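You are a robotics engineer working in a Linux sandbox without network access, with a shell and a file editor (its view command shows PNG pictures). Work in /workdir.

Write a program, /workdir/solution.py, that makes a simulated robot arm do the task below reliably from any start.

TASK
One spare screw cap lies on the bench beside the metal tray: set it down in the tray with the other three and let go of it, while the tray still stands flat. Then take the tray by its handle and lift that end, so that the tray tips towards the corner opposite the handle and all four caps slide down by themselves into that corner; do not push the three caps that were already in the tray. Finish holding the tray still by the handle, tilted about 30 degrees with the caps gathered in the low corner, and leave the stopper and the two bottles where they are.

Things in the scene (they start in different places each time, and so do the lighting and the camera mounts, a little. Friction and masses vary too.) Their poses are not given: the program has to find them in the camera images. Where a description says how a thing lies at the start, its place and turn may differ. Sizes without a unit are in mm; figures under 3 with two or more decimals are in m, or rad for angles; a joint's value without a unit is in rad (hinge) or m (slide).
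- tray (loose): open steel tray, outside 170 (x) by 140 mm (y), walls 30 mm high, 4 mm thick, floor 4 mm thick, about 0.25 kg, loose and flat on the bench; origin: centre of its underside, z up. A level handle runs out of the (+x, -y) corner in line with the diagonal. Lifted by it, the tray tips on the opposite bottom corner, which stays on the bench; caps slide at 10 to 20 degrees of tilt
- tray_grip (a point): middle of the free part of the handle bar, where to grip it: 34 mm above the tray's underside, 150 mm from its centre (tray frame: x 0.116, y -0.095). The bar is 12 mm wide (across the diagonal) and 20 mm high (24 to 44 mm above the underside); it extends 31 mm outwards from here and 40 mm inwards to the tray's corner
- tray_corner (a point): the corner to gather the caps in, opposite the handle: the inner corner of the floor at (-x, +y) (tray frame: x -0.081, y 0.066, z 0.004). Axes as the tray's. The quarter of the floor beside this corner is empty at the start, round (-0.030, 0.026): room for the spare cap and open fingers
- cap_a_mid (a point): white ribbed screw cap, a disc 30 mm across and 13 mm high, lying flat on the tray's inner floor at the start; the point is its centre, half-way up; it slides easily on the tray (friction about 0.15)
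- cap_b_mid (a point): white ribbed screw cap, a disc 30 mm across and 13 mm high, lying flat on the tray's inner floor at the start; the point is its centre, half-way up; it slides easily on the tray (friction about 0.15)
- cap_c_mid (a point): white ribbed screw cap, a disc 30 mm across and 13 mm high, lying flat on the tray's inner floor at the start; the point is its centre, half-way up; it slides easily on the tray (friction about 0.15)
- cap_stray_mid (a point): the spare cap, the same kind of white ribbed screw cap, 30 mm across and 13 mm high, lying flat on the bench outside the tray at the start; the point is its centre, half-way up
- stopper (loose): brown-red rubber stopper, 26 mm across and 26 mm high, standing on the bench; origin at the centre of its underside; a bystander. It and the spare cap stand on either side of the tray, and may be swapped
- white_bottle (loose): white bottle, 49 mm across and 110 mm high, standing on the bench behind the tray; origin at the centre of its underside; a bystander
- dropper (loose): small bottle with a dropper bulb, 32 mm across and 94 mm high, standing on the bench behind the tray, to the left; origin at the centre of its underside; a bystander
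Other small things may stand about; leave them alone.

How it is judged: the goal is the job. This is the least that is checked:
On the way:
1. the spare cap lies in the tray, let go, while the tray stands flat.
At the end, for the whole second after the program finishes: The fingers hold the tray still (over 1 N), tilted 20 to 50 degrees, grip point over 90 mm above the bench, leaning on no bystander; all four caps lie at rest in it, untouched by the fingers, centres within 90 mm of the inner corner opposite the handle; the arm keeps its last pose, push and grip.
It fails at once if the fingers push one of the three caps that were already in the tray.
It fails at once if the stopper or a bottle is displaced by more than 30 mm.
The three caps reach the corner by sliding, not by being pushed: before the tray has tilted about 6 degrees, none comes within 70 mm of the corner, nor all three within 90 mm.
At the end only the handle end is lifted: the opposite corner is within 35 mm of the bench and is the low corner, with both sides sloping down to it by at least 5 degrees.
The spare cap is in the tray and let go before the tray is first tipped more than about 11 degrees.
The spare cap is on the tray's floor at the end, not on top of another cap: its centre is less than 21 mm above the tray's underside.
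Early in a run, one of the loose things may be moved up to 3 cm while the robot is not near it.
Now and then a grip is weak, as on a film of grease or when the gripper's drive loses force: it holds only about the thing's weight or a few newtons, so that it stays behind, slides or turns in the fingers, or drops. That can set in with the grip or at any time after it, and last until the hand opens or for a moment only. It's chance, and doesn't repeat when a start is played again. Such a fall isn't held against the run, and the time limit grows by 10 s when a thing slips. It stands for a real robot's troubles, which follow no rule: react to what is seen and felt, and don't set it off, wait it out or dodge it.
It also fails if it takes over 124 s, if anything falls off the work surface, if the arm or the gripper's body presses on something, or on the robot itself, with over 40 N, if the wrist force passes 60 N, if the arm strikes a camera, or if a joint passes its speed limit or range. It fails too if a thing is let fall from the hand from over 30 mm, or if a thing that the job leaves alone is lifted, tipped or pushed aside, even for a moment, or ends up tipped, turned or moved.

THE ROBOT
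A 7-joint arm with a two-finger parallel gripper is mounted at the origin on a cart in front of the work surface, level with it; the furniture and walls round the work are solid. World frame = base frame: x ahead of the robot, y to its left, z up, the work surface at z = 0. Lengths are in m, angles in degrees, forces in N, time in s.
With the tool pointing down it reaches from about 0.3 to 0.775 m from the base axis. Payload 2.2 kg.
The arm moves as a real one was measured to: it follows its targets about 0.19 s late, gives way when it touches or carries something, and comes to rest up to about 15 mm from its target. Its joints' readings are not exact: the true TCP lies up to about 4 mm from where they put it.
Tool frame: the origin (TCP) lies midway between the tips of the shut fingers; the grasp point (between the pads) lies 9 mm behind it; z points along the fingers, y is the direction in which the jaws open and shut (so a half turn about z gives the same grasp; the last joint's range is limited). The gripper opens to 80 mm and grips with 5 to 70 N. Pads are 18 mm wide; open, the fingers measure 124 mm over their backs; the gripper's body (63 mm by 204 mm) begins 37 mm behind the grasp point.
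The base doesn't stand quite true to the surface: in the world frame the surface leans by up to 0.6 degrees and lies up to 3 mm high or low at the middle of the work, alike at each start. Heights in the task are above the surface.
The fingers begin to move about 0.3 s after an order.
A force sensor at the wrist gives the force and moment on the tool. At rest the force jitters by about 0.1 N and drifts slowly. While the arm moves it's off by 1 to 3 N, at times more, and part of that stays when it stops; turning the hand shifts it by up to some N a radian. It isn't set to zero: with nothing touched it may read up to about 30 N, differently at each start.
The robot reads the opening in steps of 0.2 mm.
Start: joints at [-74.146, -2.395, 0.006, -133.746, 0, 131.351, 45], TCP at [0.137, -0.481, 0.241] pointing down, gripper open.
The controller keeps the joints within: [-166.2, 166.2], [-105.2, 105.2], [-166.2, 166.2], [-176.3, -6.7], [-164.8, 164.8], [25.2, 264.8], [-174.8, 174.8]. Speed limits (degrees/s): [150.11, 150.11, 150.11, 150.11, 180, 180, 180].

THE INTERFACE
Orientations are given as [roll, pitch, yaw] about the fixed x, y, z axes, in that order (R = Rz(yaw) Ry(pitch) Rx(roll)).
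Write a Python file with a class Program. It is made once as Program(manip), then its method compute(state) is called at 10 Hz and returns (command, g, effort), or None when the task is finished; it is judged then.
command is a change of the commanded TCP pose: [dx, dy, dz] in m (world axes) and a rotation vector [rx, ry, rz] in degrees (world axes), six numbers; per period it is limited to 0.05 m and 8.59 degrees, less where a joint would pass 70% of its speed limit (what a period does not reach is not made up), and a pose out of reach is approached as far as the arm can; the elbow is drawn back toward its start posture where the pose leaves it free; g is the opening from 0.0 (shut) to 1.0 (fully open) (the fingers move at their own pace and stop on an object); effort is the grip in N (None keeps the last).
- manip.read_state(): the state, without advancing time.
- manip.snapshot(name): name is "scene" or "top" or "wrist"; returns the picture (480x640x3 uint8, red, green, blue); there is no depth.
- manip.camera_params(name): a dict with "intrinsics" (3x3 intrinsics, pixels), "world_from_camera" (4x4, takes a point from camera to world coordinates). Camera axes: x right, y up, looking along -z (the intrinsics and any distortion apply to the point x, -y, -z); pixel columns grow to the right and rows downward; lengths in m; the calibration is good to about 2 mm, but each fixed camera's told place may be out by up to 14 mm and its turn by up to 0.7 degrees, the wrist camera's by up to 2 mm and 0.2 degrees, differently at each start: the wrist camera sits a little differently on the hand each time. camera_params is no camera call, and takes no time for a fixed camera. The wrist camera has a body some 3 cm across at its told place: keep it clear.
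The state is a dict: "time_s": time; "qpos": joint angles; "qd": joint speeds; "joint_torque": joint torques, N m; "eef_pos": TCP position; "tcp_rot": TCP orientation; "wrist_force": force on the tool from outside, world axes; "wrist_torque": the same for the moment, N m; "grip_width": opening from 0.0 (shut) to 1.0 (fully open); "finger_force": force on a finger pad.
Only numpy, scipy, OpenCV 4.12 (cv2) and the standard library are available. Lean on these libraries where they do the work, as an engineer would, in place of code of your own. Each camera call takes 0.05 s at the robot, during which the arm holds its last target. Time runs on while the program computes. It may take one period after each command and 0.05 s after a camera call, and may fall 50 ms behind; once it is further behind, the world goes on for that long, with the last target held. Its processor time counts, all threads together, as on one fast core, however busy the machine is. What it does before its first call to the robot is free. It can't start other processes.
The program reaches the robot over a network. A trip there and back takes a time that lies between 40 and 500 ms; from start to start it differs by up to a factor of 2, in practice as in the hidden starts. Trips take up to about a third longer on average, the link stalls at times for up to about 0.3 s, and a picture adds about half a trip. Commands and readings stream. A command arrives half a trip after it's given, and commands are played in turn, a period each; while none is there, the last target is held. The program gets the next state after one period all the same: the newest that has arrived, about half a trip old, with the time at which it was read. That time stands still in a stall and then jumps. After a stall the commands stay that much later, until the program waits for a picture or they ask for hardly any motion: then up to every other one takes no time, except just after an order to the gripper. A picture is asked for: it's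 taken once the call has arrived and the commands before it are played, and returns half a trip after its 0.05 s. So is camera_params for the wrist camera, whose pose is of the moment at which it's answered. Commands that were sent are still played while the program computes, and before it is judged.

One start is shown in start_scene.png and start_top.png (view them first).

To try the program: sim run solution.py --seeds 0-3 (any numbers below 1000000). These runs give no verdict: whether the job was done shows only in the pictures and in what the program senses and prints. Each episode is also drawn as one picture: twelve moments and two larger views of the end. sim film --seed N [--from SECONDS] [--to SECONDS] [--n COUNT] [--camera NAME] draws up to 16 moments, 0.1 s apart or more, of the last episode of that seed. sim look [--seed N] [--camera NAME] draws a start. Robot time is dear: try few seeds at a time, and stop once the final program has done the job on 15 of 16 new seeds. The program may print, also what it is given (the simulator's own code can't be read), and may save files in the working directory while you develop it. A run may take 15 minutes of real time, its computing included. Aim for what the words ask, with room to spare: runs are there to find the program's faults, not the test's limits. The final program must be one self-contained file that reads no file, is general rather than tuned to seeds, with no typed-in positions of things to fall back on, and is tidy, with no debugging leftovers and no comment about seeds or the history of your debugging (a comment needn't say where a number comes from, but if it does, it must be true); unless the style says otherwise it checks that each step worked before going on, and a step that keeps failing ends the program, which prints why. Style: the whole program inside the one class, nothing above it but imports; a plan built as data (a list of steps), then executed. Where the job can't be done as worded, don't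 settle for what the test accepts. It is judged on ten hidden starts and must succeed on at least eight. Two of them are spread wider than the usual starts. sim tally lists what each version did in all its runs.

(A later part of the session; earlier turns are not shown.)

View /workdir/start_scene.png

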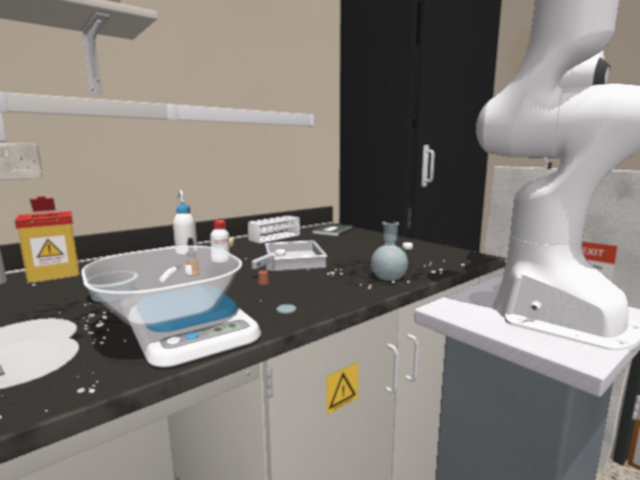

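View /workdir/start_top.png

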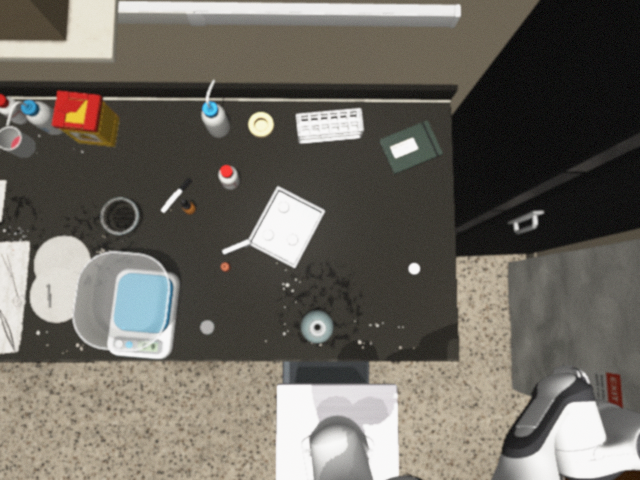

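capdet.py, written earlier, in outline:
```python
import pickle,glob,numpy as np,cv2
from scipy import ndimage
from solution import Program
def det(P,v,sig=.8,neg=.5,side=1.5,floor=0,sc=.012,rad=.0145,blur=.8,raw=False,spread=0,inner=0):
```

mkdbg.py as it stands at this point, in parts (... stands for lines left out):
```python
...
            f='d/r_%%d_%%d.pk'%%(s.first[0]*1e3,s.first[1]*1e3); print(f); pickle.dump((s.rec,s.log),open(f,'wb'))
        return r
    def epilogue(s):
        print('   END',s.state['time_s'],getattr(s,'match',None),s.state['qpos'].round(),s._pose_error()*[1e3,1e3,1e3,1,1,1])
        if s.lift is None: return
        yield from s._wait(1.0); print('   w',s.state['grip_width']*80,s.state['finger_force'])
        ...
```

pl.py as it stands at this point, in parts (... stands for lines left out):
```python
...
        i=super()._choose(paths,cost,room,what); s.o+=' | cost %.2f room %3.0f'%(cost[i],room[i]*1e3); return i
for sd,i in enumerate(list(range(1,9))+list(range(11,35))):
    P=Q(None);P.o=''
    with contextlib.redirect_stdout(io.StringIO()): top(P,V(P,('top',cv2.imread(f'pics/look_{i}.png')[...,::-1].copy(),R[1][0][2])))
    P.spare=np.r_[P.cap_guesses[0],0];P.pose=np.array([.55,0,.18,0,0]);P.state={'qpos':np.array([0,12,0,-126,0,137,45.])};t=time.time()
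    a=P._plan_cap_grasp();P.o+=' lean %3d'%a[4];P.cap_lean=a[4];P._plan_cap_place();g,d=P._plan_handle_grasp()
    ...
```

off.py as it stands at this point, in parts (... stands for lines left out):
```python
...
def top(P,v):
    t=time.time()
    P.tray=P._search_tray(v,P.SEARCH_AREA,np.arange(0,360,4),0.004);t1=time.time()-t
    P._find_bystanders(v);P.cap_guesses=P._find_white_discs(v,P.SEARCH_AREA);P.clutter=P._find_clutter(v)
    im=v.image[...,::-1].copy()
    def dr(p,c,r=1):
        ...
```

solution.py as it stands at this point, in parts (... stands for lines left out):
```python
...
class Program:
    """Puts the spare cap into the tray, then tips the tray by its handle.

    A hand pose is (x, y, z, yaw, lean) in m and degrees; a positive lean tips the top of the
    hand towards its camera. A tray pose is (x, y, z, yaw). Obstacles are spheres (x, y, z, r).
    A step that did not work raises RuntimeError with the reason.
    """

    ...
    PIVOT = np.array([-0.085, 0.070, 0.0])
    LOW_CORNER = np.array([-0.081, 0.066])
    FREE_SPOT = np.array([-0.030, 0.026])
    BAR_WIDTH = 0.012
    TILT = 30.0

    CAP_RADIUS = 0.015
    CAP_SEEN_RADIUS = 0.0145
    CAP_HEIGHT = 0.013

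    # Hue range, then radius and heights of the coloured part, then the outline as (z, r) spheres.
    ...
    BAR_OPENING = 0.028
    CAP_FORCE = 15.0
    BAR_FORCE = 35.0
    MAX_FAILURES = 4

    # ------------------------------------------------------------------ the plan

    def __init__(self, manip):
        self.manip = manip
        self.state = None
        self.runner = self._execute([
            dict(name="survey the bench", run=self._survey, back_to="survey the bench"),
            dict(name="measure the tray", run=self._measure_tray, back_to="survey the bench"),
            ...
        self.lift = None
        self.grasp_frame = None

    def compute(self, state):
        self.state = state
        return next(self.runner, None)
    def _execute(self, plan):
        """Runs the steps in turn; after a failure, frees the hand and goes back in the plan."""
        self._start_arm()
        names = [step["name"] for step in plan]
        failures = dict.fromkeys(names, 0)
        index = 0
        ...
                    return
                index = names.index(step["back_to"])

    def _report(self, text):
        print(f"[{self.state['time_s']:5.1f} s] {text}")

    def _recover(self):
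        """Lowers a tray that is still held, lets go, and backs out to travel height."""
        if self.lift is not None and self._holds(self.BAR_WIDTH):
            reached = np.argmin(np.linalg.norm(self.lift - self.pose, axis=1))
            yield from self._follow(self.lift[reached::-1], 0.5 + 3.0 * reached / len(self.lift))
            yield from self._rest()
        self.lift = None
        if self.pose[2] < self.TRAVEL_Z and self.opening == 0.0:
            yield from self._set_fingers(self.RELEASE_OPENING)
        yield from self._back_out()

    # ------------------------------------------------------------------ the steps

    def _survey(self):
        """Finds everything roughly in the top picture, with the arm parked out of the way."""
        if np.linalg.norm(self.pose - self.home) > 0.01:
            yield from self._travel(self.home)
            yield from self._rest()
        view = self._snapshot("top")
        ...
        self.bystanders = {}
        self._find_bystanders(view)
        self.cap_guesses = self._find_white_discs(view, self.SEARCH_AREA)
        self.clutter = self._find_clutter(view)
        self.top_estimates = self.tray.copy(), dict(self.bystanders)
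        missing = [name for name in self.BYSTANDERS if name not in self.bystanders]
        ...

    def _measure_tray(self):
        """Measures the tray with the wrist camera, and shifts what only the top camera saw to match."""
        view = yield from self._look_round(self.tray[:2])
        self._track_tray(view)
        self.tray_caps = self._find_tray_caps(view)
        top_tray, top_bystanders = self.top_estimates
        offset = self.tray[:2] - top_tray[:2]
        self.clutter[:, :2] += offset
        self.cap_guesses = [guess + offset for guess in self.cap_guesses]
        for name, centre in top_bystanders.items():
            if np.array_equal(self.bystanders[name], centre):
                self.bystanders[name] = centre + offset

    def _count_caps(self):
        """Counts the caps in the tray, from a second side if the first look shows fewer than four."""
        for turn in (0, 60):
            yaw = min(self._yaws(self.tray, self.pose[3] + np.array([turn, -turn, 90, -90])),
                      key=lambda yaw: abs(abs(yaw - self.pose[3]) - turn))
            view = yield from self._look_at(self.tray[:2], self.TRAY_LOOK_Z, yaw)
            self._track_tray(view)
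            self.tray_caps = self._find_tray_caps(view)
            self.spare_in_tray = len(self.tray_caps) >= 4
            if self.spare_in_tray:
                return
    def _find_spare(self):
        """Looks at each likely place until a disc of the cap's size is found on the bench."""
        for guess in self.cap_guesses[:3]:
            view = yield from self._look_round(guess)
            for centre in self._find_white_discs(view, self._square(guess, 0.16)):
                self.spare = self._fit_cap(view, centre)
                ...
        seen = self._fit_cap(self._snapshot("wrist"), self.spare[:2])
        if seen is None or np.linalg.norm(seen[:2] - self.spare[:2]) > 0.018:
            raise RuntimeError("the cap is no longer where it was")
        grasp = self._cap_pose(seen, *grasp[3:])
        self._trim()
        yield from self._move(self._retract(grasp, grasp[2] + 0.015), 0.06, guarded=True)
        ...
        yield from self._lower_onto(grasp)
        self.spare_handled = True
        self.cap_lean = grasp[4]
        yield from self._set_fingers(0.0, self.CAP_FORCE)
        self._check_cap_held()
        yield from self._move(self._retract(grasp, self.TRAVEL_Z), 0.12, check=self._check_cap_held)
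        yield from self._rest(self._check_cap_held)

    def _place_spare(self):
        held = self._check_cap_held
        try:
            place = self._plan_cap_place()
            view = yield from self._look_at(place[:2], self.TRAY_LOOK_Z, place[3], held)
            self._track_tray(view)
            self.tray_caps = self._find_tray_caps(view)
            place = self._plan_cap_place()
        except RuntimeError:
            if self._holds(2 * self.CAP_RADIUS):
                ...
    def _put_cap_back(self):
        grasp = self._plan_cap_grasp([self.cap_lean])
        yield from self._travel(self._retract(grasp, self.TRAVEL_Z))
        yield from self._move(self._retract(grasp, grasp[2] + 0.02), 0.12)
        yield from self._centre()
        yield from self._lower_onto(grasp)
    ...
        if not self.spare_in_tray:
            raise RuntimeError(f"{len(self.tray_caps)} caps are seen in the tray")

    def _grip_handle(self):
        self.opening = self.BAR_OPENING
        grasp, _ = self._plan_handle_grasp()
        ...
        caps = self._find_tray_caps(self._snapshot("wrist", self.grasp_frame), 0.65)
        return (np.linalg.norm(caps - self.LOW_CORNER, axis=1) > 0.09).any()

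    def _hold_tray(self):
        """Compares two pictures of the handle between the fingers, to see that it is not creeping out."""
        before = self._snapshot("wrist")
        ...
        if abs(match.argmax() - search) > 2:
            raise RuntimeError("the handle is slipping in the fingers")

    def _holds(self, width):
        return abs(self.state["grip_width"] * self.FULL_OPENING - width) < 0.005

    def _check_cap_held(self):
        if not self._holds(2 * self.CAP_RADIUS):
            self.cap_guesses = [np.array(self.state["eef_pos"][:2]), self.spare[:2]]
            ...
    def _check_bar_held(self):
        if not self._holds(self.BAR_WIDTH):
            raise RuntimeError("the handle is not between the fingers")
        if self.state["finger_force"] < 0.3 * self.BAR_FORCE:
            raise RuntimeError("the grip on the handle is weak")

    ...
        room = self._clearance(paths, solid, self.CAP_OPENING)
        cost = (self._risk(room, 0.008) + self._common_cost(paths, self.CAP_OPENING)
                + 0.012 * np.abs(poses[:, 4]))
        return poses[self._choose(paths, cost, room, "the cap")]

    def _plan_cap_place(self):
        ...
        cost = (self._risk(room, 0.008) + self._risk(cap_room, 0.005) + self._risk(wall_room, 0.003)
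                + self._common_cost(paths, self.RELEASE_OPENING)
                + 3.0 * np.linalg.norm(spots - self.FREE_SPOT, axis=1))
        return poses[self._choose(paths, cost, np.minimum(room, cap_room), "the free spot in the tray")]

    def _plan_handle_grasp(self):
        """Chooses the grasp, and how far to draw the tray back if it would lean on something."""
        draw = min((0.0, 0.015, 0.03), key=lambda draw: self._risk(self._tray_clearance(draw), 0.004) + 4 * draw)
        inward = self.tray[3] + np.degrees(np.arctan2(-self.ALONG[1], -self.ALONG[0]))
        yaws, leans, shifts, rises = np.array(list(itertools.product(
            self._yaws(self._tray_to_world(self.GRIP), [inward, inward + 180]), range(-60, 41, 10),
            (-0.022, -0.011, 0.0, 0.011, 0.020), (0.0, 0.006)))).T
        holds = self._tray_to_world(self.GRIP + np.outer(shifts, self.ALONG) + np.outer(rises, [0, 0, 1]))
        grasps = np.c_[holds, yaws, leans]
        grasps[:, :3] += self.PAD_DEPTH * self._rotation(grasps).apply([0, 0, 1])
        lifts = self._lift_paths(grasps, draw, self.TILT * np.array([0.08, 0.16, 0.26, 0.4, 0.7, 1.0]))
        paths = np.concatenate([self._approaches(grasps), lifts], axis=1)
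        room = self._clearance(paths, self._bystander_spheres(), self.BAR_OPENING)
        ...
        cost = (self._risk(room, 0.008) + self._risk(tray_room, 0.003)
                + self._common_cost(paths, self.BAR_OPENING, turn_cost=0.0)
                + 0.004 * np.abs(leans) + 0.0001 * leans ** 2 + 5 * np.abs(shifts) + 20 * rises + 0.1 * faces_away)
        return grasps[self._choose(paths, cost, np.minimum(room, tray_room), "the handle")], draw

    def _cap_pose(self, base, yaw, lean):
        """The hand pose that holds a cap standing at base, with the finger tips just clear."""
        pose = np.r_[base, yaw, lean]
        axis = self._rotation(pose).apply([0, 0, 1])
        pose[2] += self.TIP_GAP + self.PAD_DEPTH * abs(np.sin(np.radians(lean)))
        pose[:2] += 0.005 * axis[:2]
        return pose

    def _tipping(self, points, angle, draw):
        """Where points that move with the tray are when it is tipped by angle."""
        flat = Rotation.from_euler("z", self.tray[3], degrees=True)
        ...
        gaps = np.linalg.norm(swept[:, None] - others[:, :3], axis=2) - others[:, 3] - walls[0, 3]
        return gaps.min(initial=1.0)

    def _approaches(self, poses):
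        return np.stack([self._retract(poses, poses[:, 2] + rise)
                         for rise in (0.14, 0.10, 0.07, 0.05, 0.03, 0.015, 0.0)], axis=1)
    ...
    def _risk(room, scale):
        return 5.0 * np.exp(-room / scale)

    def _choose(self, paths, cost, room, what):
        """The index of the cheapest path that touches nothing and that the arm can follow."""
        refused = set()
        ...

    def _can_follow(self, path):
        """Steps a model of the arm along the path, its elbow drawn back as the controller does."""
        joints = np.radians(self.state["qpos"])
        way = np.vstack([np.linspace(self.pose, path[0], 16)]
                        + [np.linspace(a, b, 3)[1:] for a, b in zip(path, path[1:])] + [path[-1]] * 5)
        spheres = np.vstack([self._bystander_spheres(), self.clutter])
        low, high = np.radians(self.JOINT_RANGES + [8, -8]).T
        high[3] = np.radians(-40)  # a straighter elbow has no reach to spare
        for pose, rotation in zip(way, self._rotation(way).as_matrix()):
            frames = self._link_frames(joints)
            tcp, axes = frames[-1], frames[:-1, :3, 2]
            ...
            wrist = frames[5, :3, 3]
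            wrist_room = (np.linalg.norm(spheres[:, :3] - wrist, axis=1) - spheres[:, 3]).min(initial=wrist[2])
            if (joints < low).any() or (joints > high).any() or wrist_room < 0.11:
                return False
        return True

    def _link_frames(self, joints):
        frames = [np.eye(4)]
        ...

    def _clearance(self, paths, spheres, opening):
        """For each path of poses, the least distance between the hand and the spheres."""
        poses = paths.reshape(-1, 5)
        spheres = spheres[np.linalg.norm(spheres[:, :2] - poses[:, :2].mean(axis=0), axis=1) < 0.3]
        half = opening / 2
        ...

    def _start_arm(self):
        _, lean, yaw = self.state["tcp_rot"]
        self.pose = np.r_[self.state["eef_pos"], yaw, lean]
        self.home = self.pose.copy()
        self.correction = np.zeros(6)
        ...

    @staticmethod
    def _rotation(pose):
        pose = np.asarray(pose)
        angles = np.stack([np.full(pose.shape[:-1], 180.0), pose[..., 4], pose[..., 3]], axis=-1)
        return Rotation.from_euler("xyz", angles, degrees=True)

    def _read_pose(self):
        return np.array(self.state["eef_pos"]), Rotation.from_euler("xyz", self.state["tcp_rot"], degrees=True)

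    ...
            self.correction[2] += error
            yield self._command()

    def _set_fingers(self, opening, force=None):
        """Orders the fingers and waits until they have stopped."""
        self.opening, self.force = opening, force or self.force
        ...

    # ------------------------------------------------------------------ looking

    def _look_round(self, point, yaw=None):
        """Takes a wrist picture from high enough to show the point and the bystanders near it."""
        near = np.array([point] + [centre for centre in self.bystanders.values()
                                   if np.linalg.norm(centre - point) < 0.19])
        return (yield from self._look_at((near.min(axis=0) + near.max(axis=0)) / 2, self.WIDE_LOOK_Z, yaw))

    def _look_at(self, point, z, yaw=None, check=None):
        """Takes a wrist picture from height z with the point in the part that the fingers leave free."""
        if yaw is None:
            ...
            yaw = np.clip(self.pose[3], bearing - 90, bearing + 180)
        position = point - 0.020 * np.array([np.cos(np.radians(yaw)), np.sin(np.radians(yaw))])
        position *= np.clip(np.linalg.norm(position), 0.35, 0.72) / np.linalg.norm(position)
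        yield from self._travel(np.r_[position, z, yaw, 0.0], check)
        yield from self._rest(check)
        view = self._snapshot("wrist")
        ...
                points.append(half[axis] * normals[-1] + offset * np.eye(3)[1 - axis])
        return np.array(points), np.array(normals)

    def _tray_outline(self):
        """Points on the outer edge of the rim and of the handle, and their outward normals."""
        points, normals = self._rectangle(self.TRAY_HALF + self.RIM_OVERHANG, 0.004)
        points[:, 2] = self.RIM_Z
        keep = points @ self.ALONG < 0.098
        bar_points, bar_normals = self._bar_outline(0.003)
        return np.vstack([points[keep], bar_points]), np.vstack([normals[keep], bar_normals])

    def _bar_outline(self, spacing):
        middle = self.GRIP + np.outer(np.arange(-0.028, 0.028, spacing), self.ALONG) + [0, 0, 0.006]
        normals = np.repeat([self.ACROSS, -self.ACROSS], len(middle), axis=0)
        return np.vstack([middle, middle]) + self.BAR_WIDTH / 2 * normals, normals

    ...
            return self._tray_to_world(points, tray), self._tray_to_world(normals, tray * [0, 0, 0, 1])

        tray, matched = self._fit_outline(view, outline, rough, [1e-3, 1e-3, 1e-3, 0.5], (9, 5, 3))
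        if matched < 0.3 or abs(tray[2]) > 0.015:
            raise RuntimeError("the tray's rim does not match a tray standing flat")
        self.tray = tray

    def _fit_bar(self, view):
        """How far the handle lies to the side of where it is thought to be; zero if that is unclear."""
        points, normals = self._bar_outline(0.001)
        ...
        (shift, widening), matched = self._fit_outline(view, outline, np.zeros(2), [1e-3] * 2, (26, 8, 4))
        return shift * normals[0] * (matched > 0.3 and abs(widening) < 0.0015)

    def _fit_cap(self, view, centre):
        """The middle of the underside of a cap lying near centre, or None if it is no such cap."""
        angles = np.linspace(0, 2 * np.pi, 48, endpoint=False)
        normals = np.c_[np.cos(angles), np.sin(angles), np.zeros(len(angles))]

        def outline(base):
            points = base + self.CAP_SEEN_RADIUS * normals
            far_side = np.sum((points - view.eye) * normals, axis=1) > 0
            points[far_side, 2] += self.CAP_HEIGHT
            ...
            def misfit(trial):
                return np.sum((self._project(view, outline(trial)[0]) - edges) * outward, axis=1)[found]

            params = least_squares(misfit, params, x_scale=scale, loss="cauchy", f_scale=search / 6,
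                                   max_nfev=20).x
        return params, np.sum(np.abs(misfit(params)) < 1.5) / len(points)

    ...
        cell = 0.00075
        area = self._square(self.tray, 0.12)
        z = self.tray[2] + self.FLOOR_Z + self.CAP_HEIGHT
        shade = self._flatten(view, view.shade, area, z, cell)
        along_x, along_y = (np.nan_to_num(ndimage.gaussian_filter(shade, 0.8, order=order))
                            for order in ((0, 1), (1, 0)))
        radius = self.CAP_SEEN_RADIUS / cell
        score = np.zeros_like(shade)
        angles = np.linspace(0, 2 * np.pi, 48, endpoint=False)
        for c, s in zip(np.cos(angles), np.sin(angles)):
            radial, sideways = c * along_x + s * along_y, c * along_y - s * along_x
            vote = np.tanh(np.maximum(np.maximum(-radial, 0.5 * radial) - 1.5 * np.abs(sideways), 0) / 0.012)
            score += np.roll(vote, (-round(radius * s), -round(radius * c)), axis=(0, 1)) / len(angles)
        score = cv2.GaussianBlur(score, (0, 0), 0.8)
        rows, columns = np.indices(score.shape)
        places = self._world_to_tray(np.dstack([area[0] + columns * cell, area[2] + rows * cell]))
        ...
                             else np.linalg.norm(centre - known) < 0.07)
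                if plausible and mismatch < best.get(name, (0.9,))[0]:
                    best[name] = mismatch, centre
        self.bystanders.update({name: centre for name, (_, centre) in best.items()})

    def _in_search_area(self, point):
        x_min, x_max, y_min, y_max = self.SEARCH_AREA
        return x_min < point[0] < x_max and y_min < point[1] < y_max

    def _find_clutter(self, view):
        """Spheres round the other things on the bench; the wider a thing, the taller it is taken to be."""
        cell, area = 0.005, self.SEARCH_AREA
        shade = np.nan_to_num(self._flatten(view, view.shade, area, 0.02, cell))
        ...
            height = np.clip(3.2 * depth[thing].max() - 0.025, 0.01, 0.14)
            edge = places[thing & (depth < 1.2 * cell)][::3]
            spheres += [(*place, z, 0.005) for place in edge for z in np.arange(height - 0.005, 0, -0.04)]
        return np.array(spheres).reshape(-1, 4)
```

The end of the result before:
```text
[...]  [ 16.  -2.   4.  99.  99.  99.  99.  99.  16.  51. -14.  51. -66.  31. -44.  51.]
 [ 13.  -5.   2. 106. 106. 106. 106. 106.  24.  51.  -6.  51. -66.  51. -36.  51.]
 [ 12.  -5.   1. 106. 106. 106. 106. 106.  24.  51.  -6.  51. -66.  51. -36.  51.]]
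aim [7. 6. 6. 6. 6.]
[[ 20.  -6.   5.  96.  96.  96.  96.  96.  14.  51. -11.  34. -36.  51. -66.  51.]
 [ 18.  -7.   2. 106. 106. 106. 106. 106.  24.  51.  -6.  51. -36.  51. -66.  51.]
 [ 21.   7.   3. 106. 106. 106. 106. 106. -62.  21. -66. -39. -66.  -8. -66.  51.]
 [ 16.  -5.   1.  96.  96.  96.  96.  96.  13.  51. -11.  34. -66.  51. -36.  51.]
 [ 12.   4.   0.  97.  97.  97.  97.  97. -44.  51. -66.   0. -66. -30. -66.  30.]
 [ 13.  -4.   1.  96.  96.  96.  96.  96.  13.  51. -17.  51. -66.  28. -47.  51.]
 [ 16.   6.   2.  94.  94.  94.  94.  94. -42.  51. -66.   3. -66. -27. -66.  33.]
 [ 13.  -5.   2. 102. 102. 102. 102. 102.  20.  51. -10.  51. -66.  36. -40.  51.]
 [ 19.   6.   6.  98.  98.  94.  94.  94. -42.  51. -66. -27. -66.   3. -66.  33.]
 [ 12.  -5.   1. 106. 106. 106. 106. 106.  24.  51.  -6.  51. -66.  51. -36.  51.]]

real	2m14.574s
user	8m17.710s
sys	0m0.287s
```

```bash
cd /workdir; cat > tilt.py <<'E'
from capdet import *
from scipy.spatial.transform import Rotation as Rot
np.set_printoptions(precision=2,suppress=True,linewidth=200)
for f,t,P,v,z in cases:
    p,n=P._tray_outline()
    def ol(x):
        R=Rot.from_rotvec([x[4],x[5],0],degrees=True)
        return R.apply(P._tray_to_world(p,x[:4]*[0,0,0,1]))+x[:3],P._tray_to_world(n,x[:4]*[0,0,0,1])
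    x,m=P._fit_outline(v,ol,np.r_[P.tray,0,0],[1e-3]*3+[.5]*3,(4,3,3))
    az=np.arctan2(x[1],x[0]);print(f,round(t),x[:3]*1e3,'radial/tangential tilt',Rot.from_euler('z',-az).apply([x[4],x[5],0])[:2],round(m,2))
for f in glob.glob('d/r_*.pk'):
    rec,log=pickle.load(open(f,'rb'))
    i=[k for k,l in enumerate(log) if l[0]['finger_force']>30][0]
    o=[]
    for k in range(i,i+66,5):
        st=log[k][0];R=Rot.from_euler('xyz',st['tcp_rot'],degrees=True);o.append((np.degrees(np.arcsin(R.apply([0,1,0])[2])),st['eef_pos'][2]*1e3))
    print(f,np.array(o).T)
E
python3 tilt.py
```

```text
d/r_500_-22.pk 6 [513.22 -19.25   0.91] radial/tangential tilt [-0.07 -0.15] 0.97
d/r_500_-22.pk 25 [511.52 -16.53   0.22] radial/tangential tilt [-0.01 -0.23] 0.86
d/r_500_-22.pk 37 [512.14 -17.95   0.48] radial/tangential tilt [-0.07 -0.34] 0.93
d/r_500_-22.pk 76 [507.68 -12.94  -0.3 ] radial/tangential tilt [-0.52 -0.26] 0.76
d/r_540_122.pk 7 [544.59 117.12   3.14] radial/tangential tilt [0.07 0.43] 0.83
d/r_540_122.pk 41 [539.79 119.82   2.11] radial/tangential tilt [-0.26 -0.47] 0.88
d/r_540_122.pk 53 [540.66 118.95   2.61] radial/tangential tilt [-0.12 -0.5 ] 0.99
d/r_540_122.pk 56 [540.06 118.16   2.35] radial/tangential tilt [-0.41 -0.13] 0.88
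d/r_540_122.pk 86 [539.07 118.81   2.6 ] radial/tangential tilt [-0.57 -0.31] 0.79
d/r_604_146.pk 28 [606.22 127.81   0.93] radial/tangential tilt [-0.41 -0.29] 0.85
d/r_604_146.pk 42 [607.37 128.05   1.54] radial/tangential tilt [-0.68 -0.42] 0.99
d/r_604_146.pk 76 [608.07 130.97   1.46] radial/tangential tilt [-0.59 -0.68] 0.78
d/r_552_-98.pk 26 [568.93 -97.06  -0.  ] radial/tangential tilt [-0.09 -0.24] 0.55
d/r_552_-98.pk 37 [570.11 -97.84   0.72] radial/tangential tilt [-0.12 -0.06] 0.95
d/r_552_-98.pk 79 [573.68 -98.19  -0.68] radial/tangential tilt [-0.76  0.19] 0.8
old/r_636_-46.pk 7 [635.74 -41.47   2.29] radial/tangential tilt [-0.79 -0.33] 0.8
old/r_636_-46.pk 65 [635.79 -42.62   1.71] radial/tangential tilt [-0.47 -0.57] 0.79
old/r_548_2.pk 6 [565.22   1.77   2.08] radial/tangential tilt [-0.38 -0.37] 0.94
old/r_548_2.pk 62 [564.04  -1.95   1.78] radial/tangential tilt [-0.24 -0.44] 0.99
d/r_500_-22.pk [[  0.03   0.06   0.02   0.11   0.2    0.35   0.51   0.67   0.83   0.94   0.99   0.93   0.68   0.68]
 [ 18.34  18.37  18.39  21.48  31.66  45.71  62.02  79.1   95.35 109.31 119.8  128.37 130.41 130.42]]
d/r_540_122.pk [[  0.05   0.09   0.13   0.38   0.64   1.03   1.25   1.01   0.77   0.54   0.37   0.28   0.28   0.28]
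 [ 29.12  29.12  29.12  29.17  39.85  57.51  77.68  98.67 118.35 135.3  147.67 155.93 155.92 155.92]]
d/r_604_146.pk [[  0.21   0.21   0.21   0.23   0.5    0.54   0.45   0.39   0.37   0.28   0.27   0.37   0.38   0.38]
 [ 37.48  37.48  37.49  37.89  44.4   58.08  75.12  93.23 110.74 125.11 136.15 144.65 144.79 144.79]]
d/r_552_-98.pk [[  0.11   0.11   0.11  -0.13  -1.46  -2.16  -2.96  -4.17  -5.66  -6.52  -7.27  -7.95  -8.45  -8.42]
 [ 38.42  38.36  38.38  38.66  50.19  67.62  86.97 107.15 126.52 142.23 153.1  161.97 164.46 164.34]]
```

```bash
cd /workdir; python3 - <<'E'
s=open('solution.py').read()
def rep(a,b):
    global s
    assert s.count(a)==1,(s.count(a),a)
    s=s.replace(a,b)
def between(a,b,new):
    global s
    i=s.index(a);j=s.index(b,i);s=s[:i]+new+s[j:]
between("    A hand pose is","    A step that",'''    A hand pose is (x, y, z, yaw, lean, sway) in m and degrees: a positive lean tips the top of
    the hand towards its camera, and sway rolls it about the level line along its yaw.
    A tray pose is (x, y, z, yaw). Obstacles are spheres (x, y, z, r).
''')
rep("    CAP_SEEN_RADIUS = 0.0145\n","    CAP_OUTLINE_RADIUS = 0.0145\n    CAP_FACE_RADIUS = 0.0139\n")
rep("base + self.CAP_SEEN_RADIUS","base + self.CAP_OUTLINE_RADIUS")
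rep("self.CAP_SEEN_RADIUS / cell","self.CAP_FACE_RADIUS / cell")
rep("    BAR_WIDTH = 0.012\n","    BAR_WIDTH = 0.012\n    WALL_WIDTH = 0.005\n")
rep("    MAX_FAILURES = 4\n","    CROWDED_COST = 1.1\n    SLIDE_LENGTH = 0.045\n    MAX_FAILURES = 4\n")
between("        self.runner = self._execute([","    def compute",'''        self.runner = self._execute(self._plan())
        self.opening = self.FULL_OPENING
        self.force = self.CAP_FORCE
        self.tray = None
        self.tray_touched = False
        self.tray_caps = np.zeros((0, 2))
        self.bystanders = {}
        self.just_seen = set()
        self.clutter = np.zeros((0, 4))
        self.bench = None
        self.top_estimates = None
        self.cap_guesses = []
        self.spare = None
        self.spare_handled = False
        self.spare_in_tray = False
        self.cap_lean = 0.0
        self.handle_plan = None
        self.lift = None
        self.grasp_frame = None

    def _plan(self):
        """The steps in order, each with the step to go back to if it fails."""
        def step(name, run, back_to, needed=lambda: True):
            return SimpleNamespace(name=name, run=run, back_to=back_to, needed=needed)

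        def cap_is_out():
            return not self.spare_in_tray

        return [
            step("survey the bench", self._survey, "survey the bench"),
            step("measure the tray", self._measure_tray, "survey the bench"),
            step("see if the cap fell in", self._count_caps, "survey the bench",
                 lambda: self.spare_handled and cap_is_out()),
            step("find the spare cap", self._find_spare, "survey the bench", cap_is_out),
            step("pick up the spare cap", self._pick_spare, "find the spare cap", cap_is_out),
            step("set the cap in the tray", self._place_spare, "see if the cap fell in", cap_is_out),
            step("check that the cap is in", self._confirm_placed, "find the spare cap", cap_is_out),
            step("measure the tray again", self._look_into_tray, "survey the bench", lambda: self.tray_touched),
            step("see to room at the handle", self._make_room, "measure the tray again"),
            step("grip the handle", self._grip_handle, "measure the tray again"),
            step("tip the tray", self._tip_tray, "measure the tray again"),
            step("check that the caps slid", self._confirm_slid, "measure the tray again"),
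            step("hold the tray still", self._hold_tray, "measure the tray again"),
        ]

''')
between("        names = [step[","    def _report",'''        names = [step.name for step in plan]
        failures = dict.fromkeys(names, 0)
        index = 0
        while index < len(plan):
            step = plan[index]
            index += 1
            if not step.needed():
                continue
            try:
                yield from step.run()
                self._report(f"{step.name}: done")
            except RuntimeError as why:
                self._report(f"{step.name}: failed, {why}")
                failures[step.name] += 1
                yield from self._recover()
                if failures[step.name] >= self.MAX_FAILURES:
                    self._report(f"giving up: '{step.name}' keeps failing, {why}")
                    return
                index = names.index(step.back_to)

''')
between("    def _recover","    # ---------",'''    def _recover(self):
        """Lowers a tray that is still held, lets go, and gets the hand back to travel height."""
        lift, self.lift = self.lift, None
        if lift is not None:
            reached = np.argmin(np.linalg.norm(lift - self.pose, axis=1))
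            if self._grip_width() > 0.004:
                yield from self._follow(lift[reached::-1], 0.5 + 3.5 * reached / len(lift))
                yield from self._rest()
                yield from self._set_fingers(self.BAR_OPENING)
            else:
                yield from self._follow(lift[reached:], 0.5 + 2.0 * (1 - reached / len(lift)))
                yield from self._move(np.r_[self.pose[:2], self.TRAVEL_Z + 0.01, self.pose[3:]], 0.1)
        if self.opening == 0.0:
            yield from self._set_fingers(max(self.BAR_OPENING, self._grip_width() + 0.009))
        yield from self._back_out()

''')
between("        view = yield from self._look_round(self.tray[:2])","        top_tray",'''        yield from self._look_into_tray(z=self.WIDE_LOOK_Z)
''')
rep("        self.clutter[:, :2] += offset\n","        self.clutter[:, :2] += offset\n        self.bench += offset\n")
rep('''            if np.array_equal(self.bystanders[name], centre):
                self.bystanders[name] = centre + offset
''','''            if name not in self.just_seen:
                self.bystanders[name] = centre + offset
        yield from self._look_at_neighbours(self._tray_to_world(np.r_[self.FREE_SPOT, 0]))
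''')
rep('''            view = yield from self._look_at(self.tray[:2], self.TRAY_LOOK_Z, yaw)
            self._track_tray(view)
            self.tray_caps = self._find_tray_caps(view)
''','''            yield from self._look_into_tray(yaw)
''')
rep('''view = yield from self._look_round(guess)''','''view = yield from self._look_over([guess, *self._neighbours(guess).values()])''')
rep("grasp = self._cap_pose(seen, *grasp[3:])","grasp = self._cap_pose(seen, *grasp[3:5])")
rep('''        yield from self._set_fingers(0.0, self.CAP_FORCE)
        self._check_cap_held()
''','''        yield from self._close_on("the cap", 2 * self.CAP_RADIUS, self.CAP_FORCE)
''')
between("            place = self._plan_cap_place()\n            view","            place = self._plan_cap_place()\n        except",'''            yield from self._look_into_tray(self._plan_cap_place()[3], check=held)
''')
between("    def _grip_handle","    def _hold_tray",'''    def _make_room(self):
        """Plans the grasp; if a bystander crowds the handle, first slides the tray aside by a wall."""
        yield from self._look_at_neighbours(self._tray_to_world(self.GRIP))
        self.handle_plan = self._plan_handle_grasp()
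        slide = self._plan_slide(self.handle_plan.cost) if self.handle_plan.cost > self.CROWDED_COST else None
        if slide is not None:
            self._report("the handle is crowded: sliding the tray aside")
            pinch, end = slide
            self.opening = self.BAR_OPENING
            self.tray_touched = True
            yield from self._travel(self._retract(pinch, self.TRAVEL_Z))
            yield from self._move(self._retract(pinch, pinch[2] + 0.03), 0.12, guarded=True)
            yield from self._centre()
            yield from self._move(pinch, 0.05, guarded=True)
            yield from self._rest()
            yield from self._close_on("the tray's wall", self.WALL_WIDTH, self.CAP_FORCE)
            yield from self._move(end, 0.03, guarded=True)
            yield from self._rest()
            self.tray[:2] += (end - pinch)[:2]
            yield from self._set_fingers(self.BAR_OPENING)
            yield from self._back_out()
            yield from self._look_into_tray()
            self.handle_plan = self._plan_handle_grasp()
        if self.handle_plan.grasp is None:
            raise RuntimeError("the hand has no room at the handle")

    def _grip_handle(self):
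        grasp = self.handle_plan.grasp
        self.opening = self.BAR_OPENING
        self.tray_touched = True
        yield from self._travel(self._retract(grasp, self.TRAVEL_Z))
        yield from self._move(self._retract(grasp, grasp[2] + 0.06), 0.12, guarded=True)
        yield from self._rest()
        shift = self._fit_handle(self._snapshot("wrist"))
        self.tray[:2] += shift
        grasp[:2] += shift
        self._trim()
        yield from self._move(self._retract(grasp, grasp[2] + 0.026), 0.06, guarded=True)
        yield from self._centre()
        yield from self._move(grasp, 0.05, guarded=True)
        yield from self._centre()
        yield from self._close_on("the handle", self.BAR_WIDTH, self.BAR_FORCE)
        self.grasp_frame = self._hand_frame()
        self.lift = self._lift_paths(grasp[None], self._tipping_stages(self.handle_plan.aim, 30),
                                     self.handle_plan.draw)[0]

    def _tip_tray(self):
        """Lifts the handle with the slope aimed from the caps at the corner, then levels the sway."""
        yield from self._follow(self.lift[:-1], 4.5, guarded=True, check=self._check_bar_held)
        yield from self._move(self.lift[-1], 0.02, guarded=True, check=self._check_bar_held)
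        yield from self._rest(self._check_bar_held)
        miss = np.linalg.norm(self._pose_error()[:3])
        if miss > 0.03:
            raise RuntimeError(f"the handle is {1000 * miss:.0f} mm from where it should be")
        for _ in range(5):
            self._trim(0.18)
            yield self._command()
        yield from self._rest(self._check_bar_held)

    def _confirm_slid(self):
        """Looks for caps left behind, on as much of the floor as the wrist camera sees, and rocks them free."""
        stragglers = self._caps_further_than(0.085)
        if len(stragglers) == 0:
            return
        side = np.sign((stragglers[0] - self.LOW_CORNER) @ self.ACROSS[:2])
        stages = [(self.TILT, 0), (self.TILT + 5, 15 * side), (self.TILT, 0)]
        rock = self._lift_paths(self.handle_plan.grasp[None], stages, self.handle_plan.draw)
        if min(self._clearance(rock, self._bystander_spheres(), self.BAR_WIDTH)[0],
               self._tipping_clearance(stages, self.handle_plan.draw)) > 0.005:
            yield from self._follow(rock[0], 4.0, guarded=True, check=self._check_bar_held)
            yield from self._rest(self._check_bar_held)
        if len(self._caps_further_than(0.10)):
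            raise RuntimeError("a cap has not slid into the corner")

    def _caps_further_than(self, distance):
        """The tray has moved with the hand, so it is pictured as if the hand were still at the grasp."""
        caps = self._find_tray_caps(self._snapshot("wrist", self.grasp_frame), 0.6)
        return caps[np.linalg.norm(caps - self.LOW_CORNER, axis=1) > distance]

''')
between("    def _holds","    def _check_cap_held",'''    def _close_on(self, what, width, force):
        """Shuts the fingers; if the grip comes out weak, opens them and shuts them again."""
        opening = self.opening
        for _ in range(3):
            yield from self._set_fingers(0.0, force)
            yield from self._wait(0.2)
            if not self._holds(width):
                raise RuntimeError(f"{what} is not between the fingers")
            if self._grip_is_firm():
                return
            self._report(f"the grip on {what} is weak: gripping again")
            yield from self._set_fingers(opening)
        raise RuntimeError(f"the grip on {what} stays weak")

    def _grip_width(self):
        return self.state["grip_width"] * self.FULL_OPENING

    def _holds(self, width):
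        return abs(self._grip_width() - width) < 0.004

    def _grip_is_firm(self):
        return self.state["finger_force"] > 0.5 * self.force

''')
rep('''        if self.state["finger_force"] < 0.3 * self.BAR_FORCE:''','''        if not self._grip_is_firm():''')
rep('''        return poses[self._choose(paths, cost, room, "the cap")]''','''        index, _ = self._choose(paths, cost, room)
        if index is None:
            raise RuntimeError("the hand has no room at the cap")
        return poses[index]''')
rep('''        return poses[self._choose(paths, cost, np.minimum(room, cap_room), "the free spot in the tray")]''','''        index, _ = self._choose(paths, cost, np.minimum(room, cap_room))
        if index is None:
            raise RuntimeError("the hand has no room in the tray")
        return poses[index]''')
between("    def _plan_handle_grasp","        inward = self.tray[3]",'''    def _plan_handle_grasp(self):
        """Chooses the grasp, the sway of the lift, and how far to draw the tray back from what it would lean on."""
        aim, draw = min(itertools.product((self._aim(), 0.0), (0.0, 0.015, 0.03)), key=lambda option: (
            self._risk(self._tipping_clearance(self._tipping_stages(option[0], 4), option[1]), 0.004)
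            + 4 * option[1] - 0.05 * abs(option[0])))
''')
rep("range(-60, 41, 10)","range(-50, 41, 10)")
rep("grasps = np.c_[holds, yaws, leans]","grasps = np.c_[holds, yaws, leans, np.zeros(len(holds))]")
rep("self._lift_paths(grasps, draw, self.TILT * np.array([0.08, 0.16, 0.26, 0.4, 0.7, 1.0]))","self._lift_paths(grasps, self._tipping_stages(aim, 10), draw)")
between("        return grasps[self._choose","    def _cap_pose",'''        index, cost = self._choose(paths, cost, np.minimum(room, tray_room))
        return SimpleNamespace(grasp=None if index is None else grasps[index], aim=aim, draw=draw, cost=cost)

    def _aim(self):
        """The sway that points the slope from the middle of the caps at the corner, so they pack, not queue."""
        if len(self.tray_caps) == 0:
            return 0.0
        way = self.tray_caps.mean(axis=0) - self.LOW_CORNER - self.CAP_RADIUS * np.array([1, -1])
        sway = np.arctan2(np.sin(np.radians(self.TILT)) * (way @ self.ACROSS[:2]), way @ self.ALONG[:2])
        return np.clip(np.degrees(sway), -6.0, 6.0)

    def _plan_slide(self, cost_now):
        """The poses at the start and end of a slide that makes the handle easier to grip, or None."""
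        start, options = self.tray, []
        for angle in np.radians(np.arange(0, 360, 45)):
            shift = self.SLIDE_LENGTH * np.array([np.cos(angle), np.sin(angle), 0, 0])
            if self._is_free_slide(shift[:2]):
                self.tray = start + shift
                options.append((self._plan_handle_grasp().cost, np.r_[shift, 0, 0]))
                self.tray = start
        for cost, shift in sorted(options, key=lambda option: option[0]):
            pinch = self._plan_pinch(shift) if cost < 0.6 * cost_now else None
            if pinch is not None:
                return pinch, pinch + shift
        return None

    def _is_free_slide(self, shift):
        """True if the tray stays on the bench and comes no closer than is safe to anything on the way."""
        outline = np.vstack([self._wall_spheres(), self._bar_spheres()])[:, :2]
        others = np.vstack([self._bystander_spheres(), self.clutter])
        gaps = [(np.linalg.norm((outline + share * shift)[:, None] - others[:, :2], axis=2)
                 - others[:, 3]).min(axis=0) for share in np.linspace(0, 1, 5)]
        on_bench = all(cv2.pointPolygonTest(self.bench.astype(np.float32), tuple(point), False) > 0
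                       for point in outline + shift)
        return on_bench and (np.min(gaps, axis=0) >= np.minimum(gaps[0] - 0.001, 0.025)).all()

    def _plan_pinch(self, shift):
        """A grasp across a wall, clear of the caps and, all along the slide, of the bystanders."""
        points, normals = self._rectangle(self.TRAY_HALF - 0.001, 0.015)
        poses = np.array([np.r_[self._tray_to_world(point + [0, 0, self.RIM_Z - 0.014]), yaw, 0, 0]
                          for point, normal in zip(points, normals)
                          if (self.TRAY_HALF - np.abs(point[:2])).max() > 0.03
                          for yaw in self._yaws(self.tray, self.tray[3] + 90 * normal[0] + np.array([0, 180]))])
        approaches = self._approaches(poses)
        slides = poses[:, None] + np.outer([0.25, 0.5, 0.75, 1.0], shift)
        paths = np.concatenate([approaches, slides, (approaches + shift)[:, ::-1]], axis=1)
        room = np.minimum(self._clearance(paths, self._bystander_spheres(), self.BAR_OPENING),
                          self._clearance(approaches, np.vstack([self._cap_spheres(), self._bar_spheres()]),
                                          self.BAR_OPENING))
        cost = self._risk(room, 0.008) + self._common_cost(paths, self.BAR_OPENING)
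        index, _ = self._choose(paths, cost, room - 0.012)
        return None if index is None else poses[index]

''')
rep("pose = np.r_[base, yaw, lean]","pose = np.r_[base, yaw, lean, 0.0]")
between("    def _tipping(","    def _approaches",'''    def _tipping_stages(self, aim, count):
        """The tray's (tilt, sway) from flat to fully tipped, and at last with the sway levelled."""
        return [*np.linspace((0.0, 0.0), (self.TILT, aim), count + 1), (self.TILT, 0.0)]

    def _tipping(self, points, tilt, sway, draw):
        """Where points that move with the tray are when it is tipped on its low corner."""
        along, across = Rotation.from_euler("z", self.tray[3], degrees=True).apply([self.ALONG, self.ACROSS])
        pivot = self._tray_to_world(self.PIVOT)
        turn = Rotation.from_rotvec(sway * along, degrees=True) * Rotation.from_rotvec(-tilt * across, degrees=True)
        return pivot + turn.apply(points - pivot) + draw * tilt / self.TILT * along

    def _lift_paths(self, grasps, stages, draw):
        """The hand turns a little more than the tray, which keeps the low corner on the bench."""
        inward = self._tray_to_world(self.PIVOT) - grasps[:, :3]
        yaws = np.radians(grasps[:, 3])
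        facing = np.sign(inward[:, 0] * np.cos(yaws) + inward[:, 1] * np.sin(yaws))
        return np.stack([np.c_[self._tipping(grasps[:, :3], tilt, sway, draw), grasps[:, 3],
                               grasps[:, 4] + 1.05 * facing * tilt, -facing * sway]
                         for tilt, sway in stages], axis=1)

    def _tipping_clearance(self, stages, draw):
        walls, others = self._wall_spheres(), self._bystander_spheres()
        swept = np.vstack([self._tipping(walls[:, :3], tilt, sway, draw) for tilt, sway in stages if tilt > 0])
        gaps = np.linalg.norm(swept[:, None] - others[:, :3], axis=2) - others[:, 3] - walls[0, 3]
        return gaps.min(initial=1.0)

''')
between("    def _choose","        joints = np.radians",'''    def _choose(self, paths, cost, room):
        """The index and full cost of the cheapest path that touches nothing and that the arm can follow."""
        best, strains = (None, np.inf), {}
        for index in np.argsort(cost):
            if cost[index] >= best[1]:
                break
            if room[index] > 0:
                posture = tuple(paths[index, 0, 3:])
                if posture not in strains:
                    strains[posture] = self._strain(paths[index])
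                if cost[index] + strains[posture] < best[1]:
                    best = index, cost[index] + strains[posture]
        return best

    def _strain(self, path):
        """Steps a model of the arm along the path, its elbow drawn back as the controller does.

        The cost is infinite near a joint limit or an obstacle, and grows with the swing of the
        elbow, which marks the postures in which the arm follows its commands badly.
        """
        swing = 0.0
''')
rep('''        for pose, rotation in zip(way, self._rotation(way).as_matrix()):''','''        for count, (pose, rotation) in enumerate(zip(way, self._rotation(way).as_matrix())):''')
rep('''                return False
        return True
''','''                return np.inf
            if count >= len(transit):
                swing = max(swing, abs(np.degrees(joints[2])))
        return (max(swing - 25.0, 0.0) / 30.0) ** 2
''')
rep('''        way = np.vstack([np.linspace(self.pose, path[0], 16)]
                        + [np.linspace(a, b, 3)[1:] for a, b in zip(path, path[1:])] + [path[-1]] * 5)''','''        transit = np.linspace(self.pose, path[0], 16)
        way = np.vstack([transit, path] + [path[-1]] * 5)''')
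s=s.replace("paths.reshape(-1, 5)","paths.reshape(-1, 6)")
rep('''np.r_[self.state["eef_pos"], yaw, lean]''','''np.r_[self.state["eef_pos"], yaw, lean, 0.0]''')
between("        pose = np.asarray(pose)\n","    def _read_pose",'''        return Rotation.from_euler("ZXY", pose[..., [3, 5, 4]], degrees=True) * Rotation.from_quat([1, 0, 0, 0])

''')
between("    def _look_round","    def _look_at(",'''    def _neighbours(self, point):
        return {name: centre for name, centre in self.bystanders.items()
                if np.linalg.norm(centre - point[:2]) < 0.18}

    def _look_at_neighbours(self, point):
        """Measures the bystanders near the point, unless the last picture showed them all."""
        neighbours = self._neighbours(point)
        if not self.just_seen.issuperset(neighbours):
            yield from self._look_over(list(neighbours.values()))

    def _look_over(self, points):
        middle = (np.min(points, axis=0) + np.max(points, axis=0)) / 2
        return (yield from self._look_at(middle, self.WIDE_LOOK_Z))

    def _look_into_tray(self, yaw=None, z=TRAY_LOOK_Z, check=None):
        """Measures the tray and its caps, with the camera inside the rim so that no outer wall shows."""
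        view = yield from self._look_at(self.tray[:2], z, yaw, check)
        self._track_tray(view)
        self.tray_caps = self._find_tray_caps(view)
        self.tray_touched = False

''')
rep("np.r_[position, z, yaw, 0.0]","np.r_[position, z, yaw, 0.0, 0.0]")
rep("if matched < 0.3 or abs(tray[2]) > 0.015:","if matched < 0.45 or abs(tray[2]) > 0.015:")
between("    def _fit_bar","    def _fit_cap(",'''    def _fit_handle(self, view):
        """How far the handle lies from where it is thought to be; zero if that is unclear."""
        flat = self.tray * [0, 0, 0, 1]
        eye = np.r_[self._world_to_tray(view.eye[:2]), 0]
        rim, rim_normals = self._rim_outline(0.002)
        inner = np.sum((rim - eye) * rim_normals, axis=1) > 0
        tip = self.GRIP + 0.0305 * self.ALONG + np.outer(np.linspace(-0.003, 0.003, 12), self.ACROSS)
        tip[:, 2] += 0.008 * np.sign((tip[0] - eye) @ self.ALONG)
        bar, bar_normals = self._bar_outline(0.0015)
        points = self._tray_to_world(np.vstack([rim[inner], tip, bar]))
        normals = self._tray_to_world(np.vstack([rim_normals[inner], [self.ALONG] * len(tip), bar_normals]), flat)
        shift, matched = self._fit_outline(view, lambda trial: (points + np.r_[trial, 0], normals),
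                                           np.zeros(2), [1e-3] * 2, (22, 8, 4))
        return shift * (matched * len(points) > 24 and np.linalg.norm(shift) < 0.012)

''')
between("    def _tray_outline","    def _bar_outline",'''    def _tray_outline(self):
        """Points on the outer edge of the rim and of the handle, and their outward normals."""
        return [np.vstack(parts) for parts in zip(self._rim_outline(0.004), self._bar_outline(0.003))]

    def _rim_outline(self, spacing):
        points, normals = self._rectangle(self.TRAY_HALF + self.RIM_OVERHANG, spacing)
        points[:, 2] = self.RIM_Z
        keep = points @ self.ALONG < 0.098
        return points[keep], normals[keep]

''')
rep('''            params = least_squares(misfit, params, x_scale=scale, loss="cauchy", f_scale=search / 6,
                                   max_nfev=20).x''','''            params = least_squares(lambda trial: np.r_[misfit(trial), 0.02 * (trial - start) / scale], params,
                                   x_scale=scale, loss="cauchy", f_scale=search / 6, max_nfev=20).x''')
rep("shade = self._flatten(view, view.shade, area, z, cell)\n        along_x","shade = self._flatten(view, view.shade, area, z, cell)\n        along_x")
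rep("vote = np.tanh(np.maximum(np.maximum(-radial, 0.5 * radial) - 1.5 * np.abs(sideways), 0) / 0.012)","vote = np.tanh(np.maximum(np.maximum(-radial, 0.5 * radial) - 3 * np.abs(sideways) - 0.001, 0) / 0.003)")
rep("cv2.GaussianBlur(score, (0, 0), 0.8)","cv2.GaussianBlur(score, (0, 0), 0.4)")
rep("        self.bystanders.update({name: centre for name, (_, centre) in best.items()})\n","        self.bystanders.update({name: centre for name, (_, centre) in best.items()})\n        self.just_seen = set(best)\n")
rep("        self.clutter = self._find_clutter(view)","        self.bench, self.clutter = self._find_bench(view)")
rep('''    def _find_clutter(self, view):
        """Spheres round the other things on the bench; the wider a thing, the taller it is taken to be."""''','''    def _find_bench(self, view):
        """The bench's outline, and spheres round the clutter: the wider a thing, the taller it is taken to be."""''')
rep("        return np.array(spheres).reshape(-1, 4)","        return places[hull[:, 0, 1], hull[:, 0, 0]], np.array(spheres).reshape(-1, 4)")
rep("self._retract(grasp, grasp[2] + 0.02), 0.12)","self._retract(grasp, grasp[2] + 0.02), 0.12)")
open('solution.py','w').write(s)

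d=open('mkdbg.py').read()
i=d.index("    def _choose");j=d.index("    def _set_fingers")
d=d[:i]+"""    def _choose(s,paths,cost,room):
        i,c=super()._choose(paths,cost,room); print('   choose',None if i is None else 'cost %%.2f (%%.2f) room %%.3f'%%(c,cost[i],room[i])); return i,c
"""+d[j:]
d=d.replace("print('   END',","print('   END',s.handle_plan,")
open('mkdbg.py','w').write(d)
E
sed -i 's/P.clutter=P._find_clutter(v)/P.bench,P.clutter=P._find_bench(v)/' off.py
cat > pl.py <<'E'
from off import *
import io,contextlib
for sd,i in enumerate(list(range(1,9))+list(range(11,35))):
    P=Program(None)
    with contextlib.redirect_stdout(io.StringIO()): top(P,V(P,('top',cv2.imread(f'pics/look_{i}.png')[...,::-1].copy(),R[1][0][2])))
    P.spare=np.r_[P.cap_guesses[0],0];P.pose=np.array([.55,0,.18,0,0,0]);P.state={'qpos':np.array([0,12,0,-126,0,137,45.])};t=time.time()
    P.tray_caps=np.array([[.045,.027],[.045,-.035],[-.012,-.004],[-.028,.038]])
    a=P._plan_cap_grasp();h=P._plan_handle_grasp();sl=P._plan_slide(h.cost) if h.cost>P.CROWDED_COST else ''
    print(sd,round(time.time()-t,1),a[4],h.grasp,round(h.aim,1),h.draw,round(h.cost,2),sl)
E
python3 pl.py; python3 - <<'E'
import pickle,glob,numpy as np
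from solution import Program
np.set_printoptions(precision=4,suppress=True)
class Q(Program):
    def _fit_outline(s,*a):
        r=super()._fit_outline(*a);print(r,end=' ');return r
for f in glob.glob('d/r_*.pk'):
    rec,log=pickle.load(open(f,'rb'))
    for k,(a,t,tray,pose) in enumerate(rec):
        if t>44 and .06<pose[2]<.1:
            good=[r[2] for r in rec[:k]][-1 if '500' not in f else -3]
            P=Q(None);P.tray=good;print(f,good,P._fit_handle(P._make_view(*a)))
E
sim film --seed 25 --from 0 --to 11 --n 12 --camera top
```

```text
0 0.4 -24.0 [ 0.4794 -0.2011  0.025  72.5275  0.      0.    ] 5.0 0.0 0.0 
1 0.4 0.0 [  0.5221   0.1143   0.0331 144.5275  40.       0.    ] 5.0 0.0 0.62 
2 0.3 24.0 [ 0.4593 -0.0235  0.0251 48.5275 10.      0.    ] 5.0 0.0 0.2 
3 0.3 0.0 [ 0.4518 -0.0726  0.025  24.5275  0.      0.    ] 5.0 0.0 0.02 
4 0.5 0.0 [ 0.5375 -0.1697  0.025  68.5275  0.      0.    ] 5.0 0.0 0.0 
5 0.7 0.0 [  0.6516  -0.1259   0.0251 104.5275  10.       0.    ] 5.0 0.0 0.23 
6 0.5 12.0 [  0.4382   0.2083   0.025  -67.4725   0.       0.    ] 5.0 0.0 0.03 
7 0.4 24.0 [ 0.6631  0.2265  0.0251 36.5275 10.      0.    ] 5.0 0.0 0.38 
8 0.4 0.0 [  0.5183   0.079    0.025  -51.4725   0.       0.    ] 5.0 0.0 0.01 
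9 0.3 0.0 [  0.3907   0.1133   0.025  -55.4725   0.       0.    ] 5.0 0.0 0.0 
10 0.4 0.0 [ 0.4815 -0.0599  0.025  76.5275  0.      0.    ] 5.0 0.0 0.0 
11 0.4 0.0 [  0.4476   0.0243   0.0262 120.5275  30.       0.    ] 5.0 0.0 1.01 
12 0.4 0.0 [  0.5398  -0.0453   0.025  100.5275   0.       0.    ] 5.0 0.015 0.0 
13 0.4 12.0 [  0.4468   0.0493   0.0262 -59.4725  30.       0.    ] 5.0 0.0 0.6 
14 0.4 0.0 [  0.4739   0.0393   0.025  -95.4725   0.       0.    ] 5.0 0.0 0.0 
15 0.5 12.0 [  0.5123   0.046    0.025  -99.4725   0.       0.    ] 5.0 0.0 0.0 
16 0.4 0.0 [  0.5103   0.015    0.025  -51.4725   0.       0.    ] 5.0 0.0 0.0 
17 0.4 0.0 [ 0.5286 -0.0759  0.025  88.5275  0.      0.    ] 5.0 0.0 0.0 
18 0.8 12.0 [  0.6308  -0.0111   0.0251 148.5275 -10.       0.    ] 5.0 0.0 0.06 
19 0.4 0.0 [  0.4995   0.1469   0.025  -59.4725   0.       0.    ] 5.0 0.0 0.03 
20 0.6 0.0 [  0.608   -0.192    0.025  108.5275   0.       0.    ] 5.0 0.0 0.01 
21 0.4 0.0 [  0.6269   0.0114   0.0255  60.5275 -20.       0.    ] 5.0 0.0 0.28 
22 0.4 0.0 [  0.392    0.137    0.025  -39.4725   0.       0.    ] 5.0 0.0 0.03 
23 1.2 0.0 [  0.6739   0.0278   0.025  180.5275   0.       0.    ] 5.0 0.0 0.01 
24 0.3 0.0 [ 0.4159 -0.1695  0.025  64.5275  0.      0.    ] 5.0 0.0 0.0 
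25 1.7 0.0 [ 0.701   0.0723  0.0311 24.5275 10.      0.    ] 5.0 0.0 3.73 (array([  0.5395,  -0.0873,   0.016 , -26.    ,   0.    ,   0.    ]), array([  0.5395,  -0.1323,   0.016 , -26.    ,   0.    ,   0.    ]))
26 0.3 -24.0 [ 0.5254  0.0367  0.025  60.5275  0.      0.    ] 5.0 0.0 0.1 
27 0.6 0.0 [  0.695   -0.0074   0.025  168.5275   0.       0.    ] 5.0 0.0 0.03 
28 2.0 -24.0 [  0.5411   0.2647   0.0331 -71.4725  40.       0.    ] 5.0 0.0 2.33 (array([  0.66  ,   0.1719,   0.016 , 148.    ,   0.    ,   0.    ]), array([  0.66  ,   0.1269,   0.016 , 148.    ,   0.    ,   0.    ]))
29 0.7 0.0 [  0.6464  -0.0147   0.0251 160.5275 -10.       0.    ] 5.0 0.0 0.45 
30 0.4 0.0 [  0.6128   0.0555   0.0262  40.5275 -30.       0.    ] 5.0 0.0 0.68 
31 3.5 0.0 [  0.5537   0.1116   0.0331 -87.4725  40.       0.    ] 5.0 0.0 1.46 (array([ 0.6396, -0.0633,  0.016 , 42.    ,  0.    ,  0.    ]), array([ 0.5946, -0.0633,  0.016 , 42.    ,  0.    ,  0.    ]))
(array([0.0031, 0.001 ]), np.float64(0.3534136546184739)) d/r_500_-22.pk [ 0.512  -0.0179  0.0003 79.7245] [0.0031 0.001 ]
(array([ 0.0022, -0.0022]), np.float64(0.08032128514056225)) d/r_540_122.pk [ 0.54    0.1182  0.0025 73.8038] [ 0. -0.]
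(array([-0.0018,  0.0023]), np.float64(0.22797927461139897)) d/r_604_146.pk [  0.6074   0.1281   0.0017 147.3955] [-0.0018  0.0023]
(array([-0.0021,  0.0062]), np.float64(0.6465863453815262)) d/r_552_-98.pk [  0.5701  -0.0978   0.0007 158.9342] [-0.0021  0.0062]
picture: /workdir/pics/part_0_25.png
```

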